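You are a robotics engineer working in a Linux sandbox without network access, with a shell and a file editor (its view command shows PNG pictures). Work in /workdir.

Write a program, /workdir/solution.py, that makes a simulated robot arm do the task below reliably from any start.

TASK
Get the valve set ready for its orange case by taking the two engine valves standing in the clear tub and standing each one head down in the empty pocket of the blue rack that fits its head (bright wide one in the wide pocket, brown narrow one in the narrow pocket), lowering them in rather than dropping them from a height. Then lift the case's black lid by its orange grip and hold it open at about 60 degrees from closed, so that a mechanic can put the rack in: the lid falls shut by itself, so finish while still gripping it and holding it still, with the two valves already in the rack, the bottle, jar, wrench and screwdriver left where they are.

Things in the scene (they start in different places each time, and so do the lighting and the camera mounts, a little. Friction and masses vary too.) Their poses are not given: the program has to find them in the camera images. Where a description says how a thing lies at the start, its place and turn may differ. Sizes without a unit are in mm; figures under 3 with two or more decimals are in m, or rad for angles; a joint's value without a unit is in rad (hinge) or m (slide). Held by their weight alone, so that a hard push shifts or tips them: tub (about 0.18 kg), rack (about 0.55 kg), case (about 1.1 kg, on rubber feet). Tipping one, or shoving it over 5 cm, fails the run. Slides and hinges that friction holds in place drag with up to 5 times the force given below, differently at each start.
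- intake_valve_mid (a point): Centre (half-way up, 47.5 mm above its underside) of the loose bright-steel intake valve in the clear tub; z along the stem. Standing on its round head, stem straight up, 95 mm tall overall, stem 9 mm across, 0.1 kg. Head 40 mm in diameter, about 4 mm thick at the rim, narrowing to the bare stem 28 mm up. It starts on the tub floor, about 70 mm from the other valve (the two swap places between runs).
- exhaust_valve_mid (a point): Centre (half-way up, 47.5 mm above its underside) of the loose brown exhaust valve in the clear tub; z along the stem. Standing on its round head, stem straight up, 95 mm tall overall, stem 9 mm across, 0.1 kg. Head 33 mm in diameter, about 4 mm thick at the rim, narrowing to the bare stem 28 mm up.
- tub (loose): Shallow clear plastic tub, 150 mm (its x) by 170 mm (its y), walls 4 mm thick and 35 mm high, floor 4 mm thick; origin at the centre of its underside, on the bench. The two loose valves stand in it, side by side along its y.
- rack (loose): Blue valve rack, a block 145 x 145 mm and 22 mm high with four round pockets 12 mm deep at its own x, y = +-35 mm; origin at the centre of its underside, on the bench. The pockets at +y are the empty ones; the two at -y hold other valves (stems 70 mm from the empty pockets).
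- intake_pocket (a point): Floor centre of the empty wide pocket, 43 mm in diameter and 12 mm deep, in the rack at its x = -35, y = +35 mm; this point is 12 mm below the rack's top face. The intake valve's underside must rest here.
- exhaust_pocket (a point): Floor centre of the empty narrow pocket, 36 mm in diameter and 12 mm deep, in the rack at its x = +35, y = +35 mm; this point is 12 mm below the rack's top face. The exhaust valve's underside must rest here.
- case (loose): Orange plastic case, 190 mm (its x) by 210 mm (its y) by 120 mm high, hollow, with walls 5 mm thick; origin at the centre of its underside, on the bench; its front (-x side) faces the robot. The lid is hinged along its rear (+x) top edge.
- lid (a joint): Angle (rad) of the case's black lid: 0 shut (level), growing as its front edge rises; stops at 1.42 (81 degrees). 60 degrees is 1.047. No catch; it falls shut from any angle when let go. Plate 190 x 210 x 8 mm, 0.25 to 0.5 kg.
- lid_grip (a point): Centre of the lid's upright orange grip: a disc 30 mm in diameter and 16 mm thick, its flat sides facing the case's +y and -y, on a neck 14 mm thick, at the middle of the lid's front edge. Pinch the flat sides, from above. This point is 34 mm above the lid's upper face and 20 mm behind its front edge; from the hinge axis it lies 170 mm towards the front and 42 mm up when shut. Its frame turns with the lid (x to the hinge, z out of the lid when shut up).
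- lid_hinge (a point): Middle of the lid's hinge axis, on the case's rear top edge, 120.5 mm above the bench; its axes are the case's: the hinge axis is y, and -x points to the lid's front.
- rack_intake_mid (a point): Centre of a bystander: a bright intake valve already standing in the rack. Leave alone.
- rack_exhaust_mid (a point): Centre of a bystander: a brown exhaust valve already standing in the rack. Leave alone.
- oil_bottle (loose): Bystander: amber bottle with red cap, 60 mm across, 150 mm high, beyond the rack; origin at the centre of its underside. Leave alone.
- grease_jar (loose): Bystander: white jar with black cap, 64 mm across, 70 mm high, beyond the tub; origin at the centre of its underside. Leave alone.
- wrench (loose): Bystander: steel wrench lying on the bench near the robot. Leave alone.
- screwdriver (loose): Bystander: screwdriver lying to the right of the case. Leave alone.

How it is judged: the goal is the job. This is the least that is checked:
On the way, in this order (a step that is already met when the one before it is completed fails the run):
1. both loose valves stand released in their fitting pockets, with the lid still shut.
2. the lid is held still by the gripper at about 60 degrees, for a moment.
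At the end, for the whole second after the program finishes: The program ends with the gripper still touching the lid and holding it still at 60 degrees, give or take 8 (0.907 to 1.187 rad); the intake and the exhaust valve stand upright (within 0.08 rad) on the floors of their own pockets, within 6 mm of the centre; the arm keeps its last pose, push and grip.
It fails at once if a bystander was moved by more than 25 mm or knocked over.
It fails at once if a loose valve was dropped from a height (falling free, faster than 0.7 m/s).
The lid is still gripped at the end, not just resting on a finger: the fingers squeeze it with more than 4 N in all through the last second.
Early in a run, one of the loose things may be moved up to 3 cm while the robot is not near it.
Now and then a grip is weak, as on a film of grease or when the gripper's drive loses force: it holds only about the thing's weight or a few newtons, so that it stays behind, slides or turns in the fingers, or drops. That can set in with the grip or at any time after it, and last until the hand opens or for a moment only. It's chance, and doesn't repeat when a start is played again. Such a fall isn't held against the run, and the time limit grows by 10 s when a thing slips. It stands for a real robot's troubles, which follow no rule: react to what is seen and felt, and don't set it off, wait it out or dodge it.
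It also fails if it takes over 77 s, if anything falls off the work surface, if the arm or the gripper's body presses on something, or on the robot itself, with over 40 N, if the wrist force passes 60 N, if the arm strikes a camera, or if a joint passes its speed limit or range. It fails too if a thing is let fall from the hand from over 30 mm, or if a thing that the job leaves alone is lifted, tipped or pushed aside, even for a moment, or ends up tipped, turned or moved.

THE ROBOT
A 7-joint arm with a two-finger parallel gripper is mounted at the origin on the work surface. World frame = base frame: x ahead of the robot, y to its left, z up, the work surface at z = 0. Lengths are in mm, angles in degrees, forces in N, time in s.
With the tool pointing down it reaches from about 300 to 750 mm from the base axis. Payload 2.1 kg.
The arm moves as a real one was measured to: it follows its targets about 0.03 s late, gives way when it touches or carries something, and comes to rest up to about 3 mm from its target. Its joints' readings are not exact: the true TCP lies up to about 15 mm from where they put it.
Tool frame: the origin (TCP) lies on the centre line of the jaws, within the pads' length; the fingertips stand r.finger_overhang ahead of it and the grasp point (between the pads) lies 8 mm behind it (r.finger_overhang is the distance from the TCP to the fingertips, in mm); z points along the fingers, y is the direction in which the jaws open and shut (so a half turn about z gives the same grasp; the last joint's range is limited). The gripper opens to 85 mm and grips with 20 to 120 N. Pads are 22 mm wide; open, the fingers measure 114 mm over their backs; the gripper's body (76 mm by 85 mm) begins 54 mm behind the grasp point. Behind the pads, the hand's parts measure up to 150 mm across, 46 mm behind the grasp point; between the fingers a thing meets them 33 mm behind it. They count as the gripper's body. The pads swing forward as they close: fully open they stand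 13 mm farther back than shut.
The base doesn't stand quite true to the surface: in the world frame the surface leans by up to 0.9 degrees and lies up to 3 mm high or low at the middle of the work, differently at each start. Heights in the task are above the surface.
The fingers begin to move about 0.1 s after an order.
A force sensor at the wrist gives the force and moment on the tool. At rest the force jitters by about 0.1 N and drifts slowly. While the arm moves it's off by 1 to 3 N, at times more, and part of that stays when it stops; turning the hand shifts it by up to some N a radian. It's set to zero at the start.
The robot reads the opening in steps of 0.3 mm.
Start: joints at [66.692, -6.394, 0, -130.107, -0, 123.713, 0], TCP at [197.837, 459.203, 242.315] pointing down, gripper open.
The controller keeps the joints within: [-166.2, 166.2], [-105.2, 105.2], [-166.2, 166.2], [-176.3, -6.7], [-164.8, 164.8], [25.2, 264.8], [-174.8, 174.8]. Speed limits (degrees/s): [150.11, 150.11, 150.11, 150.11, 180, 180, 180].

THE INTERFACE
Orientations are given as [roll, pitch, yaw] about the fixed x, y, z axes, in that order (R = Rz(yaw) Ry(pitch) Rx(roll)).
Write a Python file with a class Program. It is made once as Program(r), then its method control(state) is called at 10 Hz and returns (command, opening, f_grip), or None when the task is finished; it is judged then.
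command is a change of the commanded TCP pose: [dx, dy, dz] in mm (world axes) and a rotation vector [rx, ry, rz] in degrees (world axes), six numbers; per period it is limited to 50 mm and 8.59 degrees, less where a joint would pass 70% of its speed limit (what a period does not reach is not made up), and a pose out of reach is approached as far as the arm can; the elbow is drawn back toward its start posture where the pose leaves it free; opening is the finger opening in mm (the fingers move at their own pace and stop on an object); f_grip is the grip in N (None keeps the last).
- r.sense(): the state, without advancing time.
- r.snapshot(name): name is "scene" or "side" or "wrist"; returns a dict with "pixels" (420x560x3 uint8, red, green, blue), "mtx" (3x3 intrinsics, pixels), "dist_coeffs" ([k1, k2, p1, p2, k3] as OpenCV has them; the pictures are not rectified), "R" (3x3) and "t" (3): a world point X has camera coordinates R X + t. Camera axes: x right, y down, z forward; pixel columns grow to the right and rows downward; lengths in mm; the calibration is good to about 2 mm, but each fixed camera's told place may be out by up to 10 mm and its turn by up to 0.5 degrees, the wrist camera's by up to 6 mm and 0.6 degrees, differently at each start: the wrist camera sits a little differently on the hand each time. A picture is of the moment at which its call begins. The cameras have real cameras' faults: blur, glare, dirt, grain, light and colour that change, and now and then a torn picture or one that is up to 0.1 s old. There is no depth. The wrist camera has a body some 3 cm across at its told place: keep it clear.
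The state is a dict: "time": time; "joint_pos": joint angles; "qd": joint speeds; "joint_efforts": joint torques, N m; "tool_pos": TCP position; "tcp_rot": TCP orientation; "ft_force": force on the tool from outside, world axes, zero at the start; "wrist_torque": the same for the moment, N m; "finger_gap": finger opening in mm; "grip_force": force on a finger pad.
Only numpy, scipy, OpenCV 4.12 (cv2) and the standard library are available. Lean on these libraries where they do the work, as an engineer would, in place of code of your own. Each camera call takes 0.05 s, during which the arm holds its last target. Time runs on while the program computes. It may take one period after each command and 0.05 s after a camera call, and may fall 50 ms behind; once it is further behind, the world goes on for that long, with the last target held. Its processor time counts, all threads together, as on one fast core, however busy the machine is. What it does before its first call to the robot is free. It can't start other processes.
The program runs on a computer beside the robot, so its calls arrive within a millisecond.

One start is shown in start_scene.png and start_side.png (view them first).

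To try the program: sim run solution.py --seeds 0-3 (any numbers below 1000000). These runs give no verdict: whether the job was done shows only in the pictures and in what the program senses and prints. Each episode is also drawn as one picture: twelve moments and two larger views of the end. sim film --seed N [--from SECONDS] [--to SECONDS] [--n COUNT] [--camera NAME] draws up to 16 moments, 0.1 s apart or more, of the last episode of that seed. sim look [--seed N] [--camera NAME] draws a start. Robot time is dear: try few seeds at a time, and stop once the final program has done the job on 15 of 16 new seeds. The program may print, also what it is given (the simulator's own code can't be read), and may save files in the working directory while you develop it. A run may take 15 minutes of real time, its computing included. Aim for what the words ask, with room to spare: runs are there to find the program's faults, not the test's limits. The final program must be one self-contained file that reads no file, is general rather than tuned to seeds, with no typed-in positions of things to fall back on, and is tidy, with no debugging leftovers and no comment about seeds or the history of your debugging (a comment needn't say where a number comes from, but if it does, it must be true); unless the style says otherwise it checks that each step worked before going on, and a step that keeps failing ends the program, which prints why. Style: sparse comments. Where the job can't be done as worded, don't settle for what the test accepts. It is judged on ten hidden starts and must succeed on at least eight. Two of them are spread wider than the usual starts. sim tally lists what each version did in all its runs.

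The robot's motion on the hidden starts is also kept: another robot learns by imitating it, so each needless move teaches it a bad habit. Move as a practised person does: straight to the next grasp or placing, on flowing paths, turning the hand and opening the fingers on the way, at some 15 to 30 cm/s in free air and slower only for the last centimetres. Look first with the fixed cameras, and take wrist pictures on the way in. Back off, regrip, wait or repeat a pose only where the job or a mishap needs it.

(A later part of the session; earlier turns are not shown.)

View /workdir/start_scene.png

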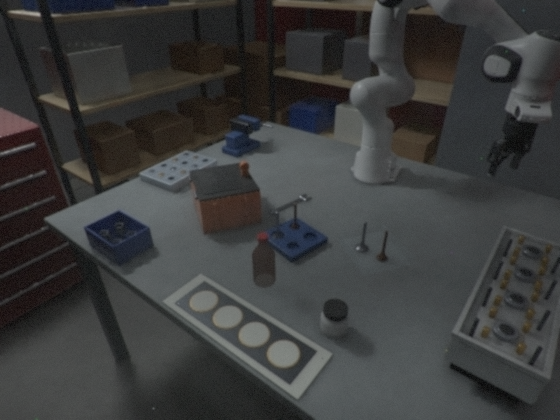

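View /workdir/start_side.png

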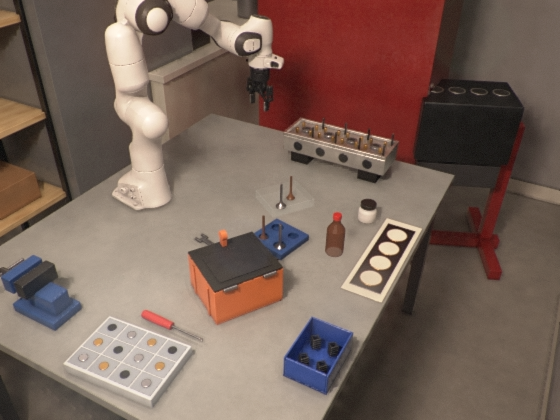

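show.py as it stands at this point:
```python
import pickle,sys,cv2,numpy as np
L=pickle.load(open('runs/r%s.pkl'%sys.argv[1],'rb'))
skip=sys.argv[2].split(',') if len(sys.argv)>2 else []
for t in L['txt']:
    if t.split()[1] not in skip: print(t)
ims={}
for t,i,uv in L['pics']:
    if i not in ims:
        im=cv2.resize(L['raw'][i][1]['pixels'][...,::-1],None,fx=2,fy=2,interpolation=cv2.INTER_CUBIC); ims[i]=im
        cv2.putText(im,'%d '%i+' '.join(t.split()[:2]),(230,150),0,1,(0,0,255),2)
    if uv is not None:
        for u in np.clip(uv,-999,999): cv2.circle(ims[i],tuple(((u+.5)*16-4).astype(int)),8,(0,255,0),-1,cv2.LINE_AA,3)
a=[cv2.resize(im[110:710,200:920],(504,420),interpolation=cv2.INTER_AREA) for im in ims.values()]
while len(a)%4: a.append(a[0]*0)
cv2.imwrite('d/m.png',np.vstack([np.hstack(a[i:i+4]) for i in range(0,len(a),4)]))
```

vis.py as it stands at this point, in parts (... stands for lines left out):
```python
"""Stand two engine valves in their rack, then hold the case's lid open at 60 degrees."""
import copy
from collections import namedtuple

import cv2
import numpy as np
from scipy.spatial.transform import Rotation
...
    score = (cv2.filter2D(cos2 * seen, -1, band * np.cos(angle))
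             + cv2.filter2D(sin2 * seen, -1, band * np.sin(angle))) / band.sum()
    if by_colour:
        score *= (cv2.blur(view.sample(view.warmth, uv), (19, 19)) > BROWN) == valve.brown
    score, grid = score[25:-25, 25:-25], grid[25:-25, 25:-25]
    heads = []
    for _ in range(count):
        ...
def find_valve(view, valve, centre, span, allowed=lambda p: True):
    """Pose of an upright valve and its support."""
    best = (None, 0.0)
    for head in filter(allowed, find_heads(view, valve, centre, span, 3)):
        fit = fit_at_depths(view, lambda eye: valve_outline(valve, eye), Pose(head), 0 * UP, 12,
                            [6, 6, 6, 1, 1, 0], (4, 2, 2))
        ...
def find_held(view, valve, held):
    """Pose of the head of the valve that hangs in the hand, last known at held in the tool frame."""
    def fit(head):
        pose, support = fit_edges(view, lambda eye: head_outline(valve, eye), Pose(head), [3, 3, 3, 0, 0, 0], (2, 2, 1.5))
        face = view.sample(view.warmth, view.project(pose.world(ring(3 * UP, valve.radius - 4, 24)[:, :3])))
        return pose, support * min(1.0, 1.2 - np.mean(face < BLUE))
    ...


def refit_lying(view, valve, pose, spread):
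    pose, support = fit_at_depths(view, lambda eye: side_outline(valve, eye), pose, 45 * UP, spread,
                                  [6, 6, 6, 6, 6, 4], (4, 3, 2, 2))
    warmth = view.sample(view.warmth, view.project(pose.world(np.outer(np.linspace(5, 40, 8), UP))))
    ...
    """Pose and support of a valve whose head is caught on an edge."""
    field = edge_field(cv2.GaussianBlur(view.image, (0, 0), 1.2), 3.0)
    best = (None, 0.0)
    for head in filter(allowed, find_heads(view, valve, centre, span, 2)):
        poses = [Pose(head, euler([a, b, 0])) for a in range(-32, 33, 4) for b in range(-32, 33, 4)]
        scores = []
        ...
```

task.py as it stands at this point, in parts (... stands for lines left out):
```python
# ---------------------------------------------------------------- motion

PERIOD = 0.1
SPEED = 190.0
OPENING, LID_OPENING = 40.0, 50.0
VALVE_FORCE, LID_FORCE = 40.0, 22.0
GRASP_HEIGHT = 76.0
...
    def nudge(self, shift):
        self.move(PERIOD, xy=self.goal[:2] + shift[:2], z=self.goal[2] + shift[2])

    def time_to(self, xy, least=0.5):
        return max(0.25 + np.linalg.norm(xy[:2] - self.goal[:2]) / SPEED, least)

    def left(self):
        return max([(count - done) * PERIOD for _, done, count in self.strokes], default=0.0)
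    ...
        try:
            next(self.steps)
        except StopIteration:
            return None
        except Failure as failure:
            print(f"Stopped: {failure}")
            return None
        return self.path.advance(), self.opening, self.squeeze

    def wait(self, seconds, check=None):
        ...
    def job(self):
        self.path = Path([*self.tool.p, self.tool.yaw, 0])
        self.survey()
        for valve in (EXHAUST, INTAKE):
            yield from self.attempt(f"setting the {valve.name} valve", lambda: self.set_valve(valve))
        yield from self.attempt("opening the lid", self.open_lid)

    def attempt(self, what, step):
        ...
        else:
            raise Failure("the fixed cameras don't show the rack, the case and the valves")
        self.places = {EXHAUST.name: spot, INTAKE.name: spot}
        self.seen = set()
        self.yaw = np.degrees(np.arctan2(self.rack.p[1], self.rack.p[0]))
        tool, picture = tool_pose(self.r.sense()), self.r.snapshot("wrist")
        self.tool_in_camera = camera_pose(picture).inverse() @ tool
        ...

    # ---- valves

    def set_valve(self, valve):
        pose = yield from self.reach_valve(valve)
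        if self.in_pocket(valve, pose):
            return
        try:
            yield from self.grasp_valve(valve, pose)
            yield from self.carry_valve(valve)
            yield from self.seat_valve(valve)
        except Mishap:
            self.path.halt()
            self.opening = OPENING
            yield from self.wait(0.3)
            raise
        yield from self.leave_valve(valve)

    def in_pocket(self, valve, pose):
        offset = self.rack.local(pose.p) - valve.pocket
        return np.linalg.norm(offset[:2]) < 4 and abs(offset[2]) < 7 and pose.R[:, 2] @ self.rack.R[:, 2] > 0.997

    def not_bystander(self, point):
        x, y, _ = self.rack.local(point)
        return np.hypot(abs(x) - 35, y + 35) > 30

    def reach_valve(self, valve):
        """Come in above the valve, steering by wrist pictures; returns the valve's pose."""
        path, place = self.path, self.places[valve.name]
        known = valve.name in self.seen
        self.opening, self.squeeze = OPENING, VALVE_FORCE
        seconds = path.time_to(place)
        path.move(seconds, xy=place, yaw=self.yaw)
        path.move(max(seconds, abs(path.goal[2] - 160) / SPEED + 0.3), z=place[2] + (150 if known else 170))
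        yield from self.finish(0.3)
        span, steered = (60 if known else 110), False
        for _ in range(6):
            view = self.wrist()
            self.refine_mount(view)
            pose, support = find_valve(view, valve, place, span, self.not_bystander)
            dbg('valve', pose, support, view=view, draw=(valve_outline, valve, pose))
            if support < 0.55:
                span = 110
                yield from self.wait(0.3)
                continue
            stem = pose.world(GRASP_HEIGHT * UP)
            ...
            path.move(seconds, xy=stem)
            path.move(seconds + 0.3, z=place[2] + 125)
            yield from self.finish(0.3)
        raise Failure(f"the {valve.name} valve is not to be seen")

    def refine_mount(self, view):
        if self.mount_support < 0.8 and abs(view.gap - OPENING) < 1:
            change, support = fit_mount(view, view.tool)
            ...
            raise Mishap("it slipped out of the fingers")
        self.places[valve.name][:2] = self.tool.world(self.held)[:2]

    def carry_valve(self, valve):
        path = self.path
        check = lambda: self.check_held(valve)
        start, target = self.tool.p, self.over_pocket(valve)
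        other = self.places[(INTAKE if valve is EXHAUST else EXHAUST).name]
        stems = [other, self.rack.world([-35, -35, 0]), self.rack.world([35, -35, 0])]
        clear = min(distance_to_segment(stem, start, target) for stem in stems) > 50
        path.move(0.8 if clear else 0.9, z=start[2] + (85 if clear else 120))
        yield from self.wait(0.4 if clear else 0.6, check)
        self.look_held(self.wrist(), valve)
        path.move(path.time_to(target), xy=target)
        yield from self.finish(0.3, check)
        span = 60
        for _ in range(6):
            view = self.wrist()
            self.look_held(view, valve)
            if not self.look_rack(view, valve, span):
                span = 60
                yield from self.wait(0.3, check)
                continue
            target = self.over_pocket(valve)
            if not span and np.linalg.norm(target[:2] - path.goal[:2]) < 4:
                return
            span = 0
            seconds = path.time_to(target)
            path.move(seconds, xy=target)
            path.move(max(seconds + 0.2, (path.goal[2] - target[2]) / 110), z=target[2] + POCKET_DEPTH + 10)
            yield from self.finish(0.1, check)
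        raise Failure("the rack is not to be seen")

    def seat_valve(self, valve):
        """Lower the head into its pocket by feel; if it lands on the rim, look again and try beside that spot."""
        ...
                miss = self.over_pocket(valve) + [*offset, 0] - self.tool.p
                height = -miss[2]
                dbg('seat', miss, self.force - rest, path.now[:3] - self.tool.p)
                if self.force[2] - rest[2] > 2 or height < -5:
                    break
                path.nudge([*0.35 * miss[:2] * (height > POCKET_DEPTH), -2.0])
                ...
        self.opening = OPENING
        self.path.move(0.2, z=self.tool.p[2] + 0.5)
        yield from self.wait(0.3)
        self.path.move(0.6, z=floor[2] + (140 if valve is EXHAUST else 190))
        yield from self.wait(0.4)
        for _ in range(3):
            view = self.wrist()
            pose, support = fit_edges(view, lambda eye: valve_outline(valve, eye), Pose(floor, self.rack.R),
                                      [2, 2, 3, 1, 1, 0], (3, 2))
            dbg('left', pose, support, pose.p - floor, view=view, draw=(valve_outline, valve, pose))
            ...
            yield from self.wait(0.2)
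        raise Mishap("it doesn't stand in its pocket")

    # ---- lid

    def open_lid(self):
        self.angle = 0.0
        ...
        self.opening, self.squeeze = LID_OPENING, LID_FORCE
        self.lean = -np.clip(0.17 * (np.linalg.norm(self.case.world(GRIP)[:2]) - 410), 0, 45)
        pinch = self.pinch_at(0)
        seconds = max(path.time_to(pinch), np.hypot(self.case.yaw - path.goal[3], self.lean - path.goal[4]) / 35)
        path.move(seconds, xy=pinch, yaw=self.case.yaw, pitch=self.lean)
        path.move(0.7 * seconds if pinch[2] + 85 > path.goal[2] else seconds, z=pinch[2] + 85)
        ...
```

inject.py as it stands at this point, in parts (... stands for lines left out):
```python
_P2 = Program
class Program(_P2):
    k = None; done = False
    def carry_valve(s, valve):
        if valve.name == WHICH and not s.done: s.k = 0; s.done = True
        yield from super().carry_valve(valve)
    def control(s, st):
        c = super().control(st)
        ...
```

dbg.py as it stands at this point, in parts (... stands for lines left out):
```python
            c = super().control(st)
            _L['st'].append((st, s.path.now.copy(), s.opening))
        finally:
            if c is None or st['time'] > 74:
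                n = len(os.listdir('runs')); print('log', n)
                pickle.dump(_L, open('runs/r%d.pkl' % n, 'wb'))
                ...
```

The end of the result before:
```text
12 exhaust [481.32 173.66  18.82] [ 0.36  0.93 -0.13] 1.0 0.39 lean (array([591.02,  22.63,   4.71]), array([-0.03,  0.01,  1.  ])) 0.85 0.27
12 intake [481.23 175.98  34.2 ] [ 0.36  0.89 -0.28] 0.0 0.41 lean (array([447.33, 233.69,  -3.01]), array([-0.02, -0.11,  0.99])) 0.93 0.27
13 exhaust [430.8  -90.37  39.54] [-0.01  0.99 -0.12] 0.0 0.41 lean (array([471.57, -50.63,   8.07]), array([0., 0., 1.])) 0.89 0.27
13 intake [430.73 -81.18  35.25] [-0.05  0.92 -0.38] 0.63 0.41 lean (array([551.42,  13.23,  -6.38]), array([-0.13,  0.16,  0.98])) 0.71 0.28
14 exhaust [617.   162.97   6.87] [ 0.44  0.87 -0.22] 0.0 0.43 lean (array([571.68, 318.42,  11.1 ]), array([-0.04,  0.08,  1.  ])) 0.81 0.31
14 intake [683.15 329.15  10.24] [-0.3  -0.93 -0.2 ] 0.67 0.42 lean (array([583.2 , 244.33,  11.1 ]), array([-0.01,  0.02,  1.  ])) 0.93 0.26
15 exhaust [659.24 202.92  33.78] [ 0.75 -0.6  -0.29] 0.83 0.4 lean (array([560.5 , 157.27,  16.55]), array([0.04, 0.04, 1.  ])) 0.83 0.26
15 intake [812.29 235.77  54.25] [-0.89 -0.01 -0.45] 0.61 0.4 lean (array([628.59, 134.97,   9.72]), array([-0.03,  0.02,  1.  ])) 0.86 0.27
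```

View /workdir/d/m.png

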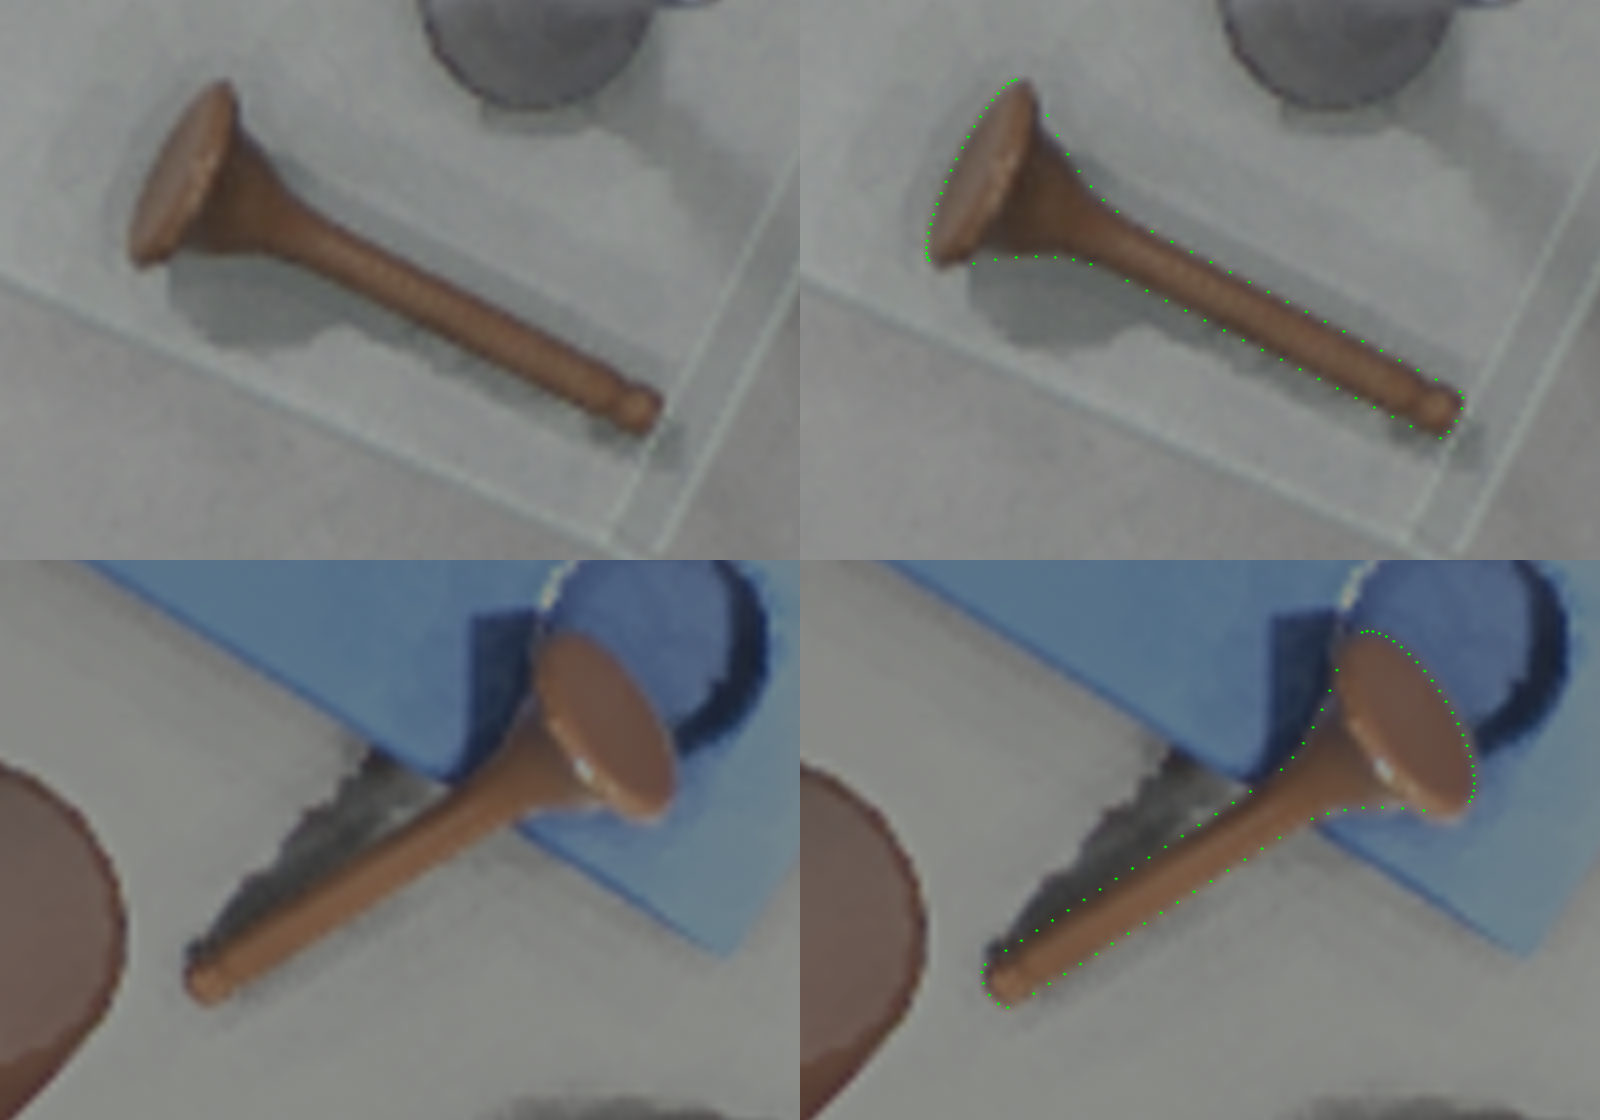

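```bash
cd /workdir; python3 - <<'E'
s=open('vis.py').read()
s=s.replace("filter(allowed, find_heads(view, valve, centre, span, 2))","list(filter(allowed, find_heads(view, valve, centre, span, 5)))[:2]")
s=s.replace("filter(allowed, find_heads(view, valve, centre, span, 3))","list(filter(allowed, find_heads(view, valve, centre, span, 5)))[:3]")
s=s.replace('''        score *= (cv2.blur(view.sample(view.warmth, uv), (19, 19)) > BROWN) == valve.brown
''','''        warmth = cv2.blur(view.sample(view.warmth, uv), (19, 19))
        score *= ((warmth > BROWN) == valve.brown) & (warmth > BLUE)
''')
s+='''

def find_bottle(view, centre):
    """Points of the bottle's red cap, if it stands near centre."""
    grid = plane_grid(centre, 140, 5, centre[2] + BOTTLE_HEIGHT)
    red, green, blue = view.sample(view.log, view.project(grid)).transpose(2, 0, 1)
    cap = ((red - green > 0.35) & (green - blue < 0.12)).astype(np.uint8)
    return grid[cv2.erode(cap, np.ones((3, 3), np.uint8)) > 0]


def is_bare(view, centre):
    """Whether the bench around centre shows no edges."""
    uv = view.project(plane_grid(centre, 70, 2, centre[2]))
    field = edge_field(cv2.GaussianBlur(view.sample(view.image, uv), (0, 0), 1.0), 8.0)
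    return np.mean(np.hypot(*field)[view.visible(uv)] > 0.5) < 0.01
'''
s=s.replace("REACH = (","BOTTLE_HEIGHT = 150.0\nREACH = (")
open('vis.py','w').write(s)

s=open('task.py').read()
s=s.replace('''        for valve in (EXHAUST, INTAKE):
            yield from self.attempt(f"setting the {valve.name} valve", lambda: self.set_valve(valve))
''','''        self.pending = [EXHAUST, INTAKE]
        while self.pending:
            valve = self.pending.pop(0)
            yield from self.attempt(f"setting the {valve.name} valve", lambda: self.set_valve(valve))
''')
s=s.replace("        self.seen = set()\n","        self.seen, self.fallen, self.rack_known = set(), set(), False\n        self.start = self.tool.p\n")
a=s.index("    def set_valve");b=s.index("    def in_pocket")
s=s[:a]+'''    def set_valve(self, valve):
        try:
            pose = None if valve.name in self.fallen else (yield from self.reach_valve(valve))
            if pose is None:
                pose = yield from self.recover_valve(valve)
            if pose is None or self.in_pocket(valve, pose):
                return
            yield from self.grasp_valve(valve, pose)
            yield from self.carry_valve(valve, pose)
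            yield from self.seat_valve(valve)
            yield from self.leave_valve(valve)
        except Mishap:
            self.path.halt()
            self.opening = OPENING if valve.name not in self.fallen else NARROW_OPENING
            yield from self.wait(0.3)
            self.path.move(0.6, z=max(self.path.goal[2], self.places[valve.name][2] + 140))
            yield from self.finish(0.2)
            raise

'''+s[b:]
s=s.replace('''steering by wrist pictures; returns the valve's pose."""''','''steering by wrist pictures; returns its pose, or None if it doesn't stand there."""''')
s=s.replace('''        seconds = path.time_to(place)
        path.move(seconds, xy=place, yaw=self.yaw)
''','''        seconds = path.time_to(place, self.yaw)
        path.move(seconds, xy=place, yaw=self.yaw, pitch=0)
''')
s=s.replace('''        span, steered = (60 if known else 110), False
        for _ in range(6):''','''        span, steered, misses = (60 if known else 110), False, 0
        for _ in range(8):''')
s=s.replace('''            if support < 0.55:
                span = 110
                yield''','''            if support < (0.7 if pose and not self.off_rack(pose.p) else 0.55):
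                span, misses = 110, misses + 1
                if misses == 3:
                    break
                yield''')
s=s.replace('''        raise Failure(f"the {valve.name} valve is not to be seen")

    def refine''','''        return None

    def refine''')
s=s.replace('''    def time_to(self, xy, least=0.5):
        return max(0.25 + np.linalg.norm(xy[:2] - self.goal[:2]) / SPEED, least)
''','''    def time_to(self, xy, yaw=None, pitch=0.0):
        turn = 0 if yaw is None else np.hypot(yaw - self.goal[3], pitch - self.goal[4])
        return max(0.25 + np.linalg.norm(xy[:2] - self.goal[:2]) / SPEED, turn / TURN_SPEED, 0.5)
''').replace("SPEED = 190.0","SPEED, TURN_SPEED = 190.0, 42.0").replace("OPENING, LID_OPENING = 40.0, 50.0","OPENING, NARROW_OPENING, LID_OPENING = 40.0, 22.0, 50.0")
s=s.replace("seconds = max(path.time_to(pinch), np.hypot(self.case.yaw - path.goal[3], self.lean - path.goal[4]) / 35)","seconds = path.time_to(pinch, self.case.yaw, self.lean)")
s=s.replace('''    def carry_valve(self, valve):
        path = self.path
        check = lambda: self.check_held(valve)
        start, target = self.tool.p, self.over_pocket(valve)
        other = self.places[(INTAKE if valve is EXHAUST else EXHAUST).name]
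        stems = [other, self.rack.world([-35, -35, 0]), self.rack.world([35, -35, 0])]
        clear = min(distance_to_segment(stem, start, target) for stem in stems) > 50
        path.move(0.8 if clear else 0.9, z=start[2] + (85 if clear else 120))
        yield from self.wait(0.4 if clear else 0.6, check)
        self.look_held(self.wrist(), valve)
        path.move(path.time_to(target), xy=target)
        yield from self.finish(0.3, check)
        span = 60
        for _ in range(6):
''','''    def other_stems(self, valve):
        other = self.places[(INTAKE if valve is EXHAUST else EXHAUST).name]
        return np.array([other, self.rack.world([-35, -35, 0]), self.rack.world([35, -35, 0])])

    def carry_valve(self, valve, pose):
        """Lift the valve clear of what lies on its way and bring it to just above its pocket."""
        path, check = self.path, partial(self.check_held, valve)
        pocket = self.rack.world(valve.pocket)
        clear = min(distance_to_segment(stem, pose.p, pocket) for stem in self.other_stems(valve)) > 50
        path.move(0.8 if clear else 0.9, z=self.tool.p[2] + (85 if clear else 120))
        yield from self.wait(0.4 if clear else 0.6, check)
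        if path.goal[4]:
            path.move(path.time_to(path.goal, self.yaw), yaw=self.yaw, pitch=0)
            yield from self.finish(0, check)
        self.look_held(self.wrist(), valve)
        target = self.over_pocket(valve)
        path.move(path.time_to(target), xy=target)
        yield from self.finish(0.3, check)
        span = 60
        if self.rack_known:
            self.look_held(self.wrist(), valve)
            span = 0
            yield from self.lower_to_rim(valve)
        for _ in range(6):
''')
s=s.replace('''            target = self.over_pocket(valve)
            if not span and np.linalg.norm(target[:2] - path.goal[:2]) < 4:
                return
            span = 0
            seconds = path.time_to(target)
            path.move(seconds, xy=target)
            path.move(max(seconds + 0.2, (path.goal[2] - target[2]) / 110), z=target[2] + POCKET_DEPTH + 10)
            yield from self.finish(0.1, check)
        raise Failure("the rack is not to be seen")
''','''            if not span and np.linalg.norm(self.over_pocket(valve)[:2] - path.goal[:2]) < 4:
                self.rack_known = True
                return
            span = 0
            yield from self.lower_to_rim(valve)
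        raise Failure("the rack is not to be seen")

    def lower_to_rim(self, valve):
        path, target = self.path, self.over_pocket(valve)
        seconds = path.time_to(target)
        path.move(seconds, xy=target)
        path.move(max(seconds + 0.2, (path.goal[2] - target[2]) / 110), z=target[2] + POCKET_DEPTH + 10)
        yield from self.finish(0.1, partial(self.check_held, valve))
''')
s=s.replace("or height < -5:","or height < -7:")
s=s.replace("(140 if valve is EXHAUST else 190)","(140 if self.pending else 190)")
s=s.replace('''    # ---- lid
''','''    # ---- a valve that has fallen

    def recover_valve(self, valve):
        """Find a lost valve from high up and get ready to grasp it. Returns None if the other valve goes first."""
        pose, lying, bottle = yield from self.search_valve(valve)
        self.places[valve.name] = np.array([*pose.p[:2], min(pose.p[2], self.rack.p[2] + RACK_TOP)])
        self.seen.add(valve.name)
        if lying:
            put_off = self.pending and valve.name not in self.fallen and self.pending[0].name not in self.fallen
            self.fallen.add(valve.name)
            if put_off:
                self.pending.append(valve)
                return None
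            way, hold = yield from self.pick_lying(valve, pose, bottle)
            yield from self.stand_up(valve, way, hold)
        self.fallen.discard(valve.name)
        if not lying and pose.R[2, 2] < 0.99:
            return (yield from self.reach_leaning(valve, pose))
        pose = yield from self.reach_valve(valve)
        if pose is None:
            raise Mishap("it doesn't stand where it should")
        return pose

    def search_valve(self, valve):
        path, place = self.path, self.places[valve.name]
        bench = np.array([*place[:2], self.rack.p[2]])
        for shift, height, span in (((40, 0), 270, 150), ((80, 40), 340, 240), ((0, -40), 340, 240)):
            spot = place[:2] + shift
            spot *= min(1, 700 / np.linalg.norm(spot))
            path.move(0.8, z=height)
            path.move(max(path.time_to(spot, self.yaw), 0.8), 0.3, xy=spot, yaw=self.yaw, pitch=0)
            yield from self.wait(path.left() + 0.2)
            view = self.wrist()
            rack, support = find_rack(view, self.rack, 60)
            if support > 0.7:
                self.rack = rack
            down, down_support = find_lying(view, valve, bench, span)
            up, up_support = find_leaning(view, valve, bench + 8 * UP, span, self.not_bystander)
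            dbg('lying', down, down_support, view=view, draw=(side_outline, valve, down))
            dbg('leaning', up, up_support, view=view, draw=(valve_outline, valve, up))
            if max(down_support, up_support) > 0.72:
                return (down, True, find_bottle(view, bench)) if down_support > up_support else (up, False, None)
        raise Failure(f"the {valve.name} valve is not to be seen")

    @staticmethod
    def yaw_along(direction, place):
        """The yaw within a quarter turn of the arm's bearing that lines the hand up with direction, and which way."""
        bearing = np.degrees(np.arctan2(place[1], place[0]))
        yaw = bearing + (np.degrees(np.arctan2(direction[1], direction[0])) - bearing + 90) % 180 - 90
        return yaw, np.sign(euler([0, 0, yaw])[:, 0] @ direction)

    def reach_leaning(self, valve, pose):
        path, axis = self.path, pose.R[:, 2]
        yaw, way = self.yaw_along(axis, pose.p)
        pitch, above = way * np.degrees(np.arccos(axis[2])), pose.world(GRASP_HEIGHT * UP) + 50 * UP
        path.move(max(path.time_to(above, yaw, pitch), 1.2), xy=above, z=above[2], yaw=yaw, pitch=pitch)
        yield from self.wait(path.left() + 0.1)
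        view = self.wrist()
        closer, support = fit_at_depths(view, partial(valve_outline, valve), pose, 0 * UP, 8, [4, 4, 4, 4, 4, 0], (6, 3, 2))
        dbg('leaning', closer, support, view=view, draw=(valve_outline, valve, closer))
        return closer if support > 0.6 else pose

    def touch_down(self, z, check=None):
        """Sink slowly until something bears the hand, at most to z; returns whether it did."""
        self.path.nudge([0, 0, -1])
        yield from self.wait(0.2)
        rest = self.force
        while self.force[2] - rest[2] < 2.5:
            if self.path.goal[2] < z:
                return False
            self.path.nudge([0, 0, -1.5])
            yield from self.wait(PERIOD, check)
        return True

    def pick_lying(self, valve, pose, bottle):
        """Pinch the stem from above, where the hand has room; returns which way the head points and the grasp's height."""
        path = self.path
        yaw, way = self.yaw_along(-pose.R[:, 2], pose.p)
        for hold in (65, 55, 75, 45, 85, 38):
            hand = Pose(pose.world(hold * UP), euler([0, 0, yaw]))
            things = [(hand.local(self.other_stems(valve)), 8), (hand.local(bottle), 25)]
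            if not any((np.abs(points[:, :2]) < np.add(half, margin)).all(1).any()
                       for points, margin in things for half in ((38, 43), (19, 75))):
                break
        else:
            raise Failure(f"the {valve.name} valve lies where the hand can't get at it")
        self.opening, self.squeeze = NARROW_OPENING, 2 * VALVE_FORCE
        path.move(max(path.time_to(hand.p, yaw), 1.0), xy=hand.p, yaw=yaw, z=hand.p[2] + 170)
        yield from self.finish(0.2)
        path.move(0.7, z=hand.p[2] + 110)
        yield from self.wait(0.8)
        view = self.wrist()
        closer, support = refit_lying(view, valve, pose, 10)
        dbg('lying', closer, support, hold, view=view, draw=(side_outline, valve, closer))
        pose = closer if support > 0.6 else pose
        stem = pose.world(hold * UP)
        path.move(0.4, xy=stem)
        path.move(1.0, z=stem[2] + 20)
        yield from self.finish(0, self.guard())
        if (yield from self.touch_down(stem[2])):
            path.move(0.2, z=self.tool.p[2] + 2)
            yield from self.finish()
        yield from self.close(2 * STEM_RADIUS)
        self.held = self.tool.local(pose.p)
        return way, hold

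    def stand_up(self, valve, way, hold):
        """Lay the valve on the bare bench beside the start pose, take it again with the hand leaning, and set it upright."""
        path, check = self.path, partial(self.check_held, valve)
        bearing = np.degrees(np.arctan2(self.start[1], self.start[0])) + 12
        spot = euler([0, 0, bearing]) @ [np.linalg.norm(self.start[:2]) - 15, 0, self.rack.p[2]]
        path.move(1.1, z=spot[2] + 190)
        path.move(path.time_to(spot, bearing), 0.8, xy=spot, yaw=bearing)
        yield from self.finish(0, check)
        bare = is_bare(self.wrist(), spot - euler([0, 0, bearing]) @ [90, 0, 0])
        dbg('bare', bare, view=self.wrist())
        path.move(1.2, z=spot[2] + 45)
        yield from self.finish(0, check)
        if not (yield from self.touch_down(spot[2] - 15, check)):
            raise Failure("the bench is not where it should be")
        self.opening = 2 * STEM_RADIUS + 5
        path.move(0.2, z=self.tool.p[2])
        yield from self.wait(0.4)
        if not (yield from self.touch_down(spot[2] - 15)):
            raise Failure("the bench is not where it should be")
        bench = self.tool.p[2] - tip_reach(self.gap)
        self.places[valve.name][2] = bench
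        lean, corner = 45.0, 16.0
        path.move(0.5, z=bench + corner + 2)
        path.move(1.2, 0.2, pitch=-way * lean)
        yield from self.wait(path.left() + 0.2)
        dbg('leant', self.force, self.tool.p[2] - bench, view=self.wrist())
        yield from self.close(2 * STEM_RADIUS)
        rest = np.degrees(np.arcsin((valve.radius - STEM_RADIUS) / VALVE_LENGTH))
        middle = self.tool.p * [1, 1, 0] + euler([0, 0, bearing]) @ [way * (hold - VALVE_LENGTH / 2), 0, 0]
        lying = lying_pose(valve, middle + (bench + (valve.radius + STEM_RADIUS) / 2) * UP, bearing + 90 + 90 * way)
        self.held = self.tool.local(lying.p)
        path.move(1.2, z=bench + hold + 45)
        path.move(2.4, 0.3, pitch=way * (90 + rest - lean))
        yield from self.finish(0, check)
        path.move(0.5, z=path.goal[2] - self.tool.world(self.held)[2] + bench + 14)
        yield from self.finish(0, check)
        dbg('upright', self.tool.world(self.held), bench, view=self.wrist())
        if not (yield from self.touch_down(path.goal[2] - 35, check)):
            raise Failure("the bench is not where it should be")
        dbg('stood', self.tool.world(self.held), bench)
        self.opening = OPENING
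        path.move(0.2, z=self.tool.p[2])
        yield from self.wait(0.4)
        back = path.goal[:3] - 50 * self.tool.R[:, 2]
        path.move(0.6, xy=back, z=back[2])
        path.move(0.8, 0.3, z=bench + 170)
        yield from self.finish(0.3)

    # ---- lid
''')
open('task.py','w').write(s)
s=open('vis.py').read()
s=s.replace("from collections import namedtuple\n","from collections import namedtuple\nfrom functools import partial\n").replace("lambda eye: valve_outline(valve, eye)","partial(valve_outline, valve)").replace("lambda eye: side_outline(valve, eye)","partial(side_outline, valve)").replace("lambda eye: head_outline(valve, eye)","partial(head_outline, valve)")
open('vis.py','w').write(s)
E
sed -i 's/def carry_valve(s, valve):/def carry_valve(s, valve, pose):/; s/carry_valve(valve)$/carry_valve(valve, pose)/' inject.py; sed -i "s/st\['time'\] > 74/st['time'] > 76/" dbg.py
cat > inj.sh <<'E'
(cat vis.py task.py dbg.py inject.py; echo "WHICH,WHEN='$2',$3") > dev_$1.py; sim run dev_$1.py --seeds $1
E
sh inj.sh 20 exhaust 7; python3 show.py 16 seat,swing,mount,mount2,held,rack
```

View /workdir/d/m.png

```text
seed 20: ran (40.99 s, 2.59 s of it while the program computed)
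  peaks (forces smoothed over 0.04 s; joint_speed as a share of its limit): {'wrist_N': 27.45, 'joint_speed': 0.33}
  printed:
    Trouble setting the exhaust valve: it slipped out of the fingers
    Trouble setting the exhaust valve: the hand ran into something
    Trouble setting the exhaust valve: the hand ran into something
    Trouble setting the exhaust valve: the hand ran into something
    Trouble setting the exhaust valve: the hand ran into something
    Stopped: setting the exhaust valve failed four times
    log 16
seed 20 drawn, picture: /workdir/pics/film_24_20.png
1 run
0.00 survey [607.  61.   0.][0. 0. 5.] 0.49 [ 563. -233.    0.][ 0.  0. -5.] 0.79 [428. 156.   4.] 0.88
2.15 valve [435.2 167.1   2.3][-0.3 -1.6  0. ] 0.94
2.70 valve [433.8 167.    4.9][-0.4 -1.8  0. ] 0.99
2.70 other [443.9 234.1   6.9][-0.4 -1.9  0. ] 0.93
3.75 closed 7.56 38.94
5.70 valve [481.9 191.4 -10.9][ 0.2 -0.6 -0. ] 0.46
6.05 valve [486.1 185.   16.8][0.3 0.2 0. ] 0.41
6.40 valve [486.1 185.2  16.7][0.5 0.2 0. ] 0.43
7.75 lying [480.2 174.2  18.5][ 177.1   82.5 -115.6] 1.00
7.75 leaning [492.8 189.2  18.6][-26.5   4.5   0.1] 0.68
9.03 valve [447.8 235.3  -4.2][ 0.7 -1.  -0. ] 0.75
9.58 valve [445.3 234.7   4. ][-0.3 -1.8  0. ] 0.85
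10.63 closed 7.56 39.79
14.68 seated [-0.6 -0.6  1.5] [-0.5 -0.2  4.4]
15.38 left [568.   97.1  21.5][-1.  -0.4 11.2] 0.67 [-0.9  0.1  3. ]
16.73 lying [481.5 173.2   2.7][ 7.8 81.  76.6] 0.97
16.73 leaning [480.9 172.5   5.6][-29.4   8.2  -0.2] 0.58
19.31 lying [478.1 176.   -2.9][ 9.2 80.  76.9] 0.92 65
22.86 lying [482.7 175.   27. ][ 178.    79.3 -115.4] 0.96
22.86 leaning [483.6 173.    7.8][-27.9   7.8   0. ] 0.59
25.47 lying [480.9 176.   24.1][ 176.7   81.6 -116.2] 0.95 65
29.12 lying [487.1 175.1  -3.9][-16.   76.3  51.4] 1.00
29.12 leaning [494.2 190.   28.6][-29.5   5.7  -0.1] 0.68
31.62 lying [483.2 177.3  -5.9][-14.9  77.1  51.3] 0.91 65
35.27 lying [487.7 175.6  26.7][-167.9   79.3 -101.3] 0.96
35.27 leaning [488.2 174.1   8.3][-29.8   9.4  -0.3] 0.55
38.04 lying [485.7 176.7  24. ][-165.3   81.5  -98.5] 0.93 65
```

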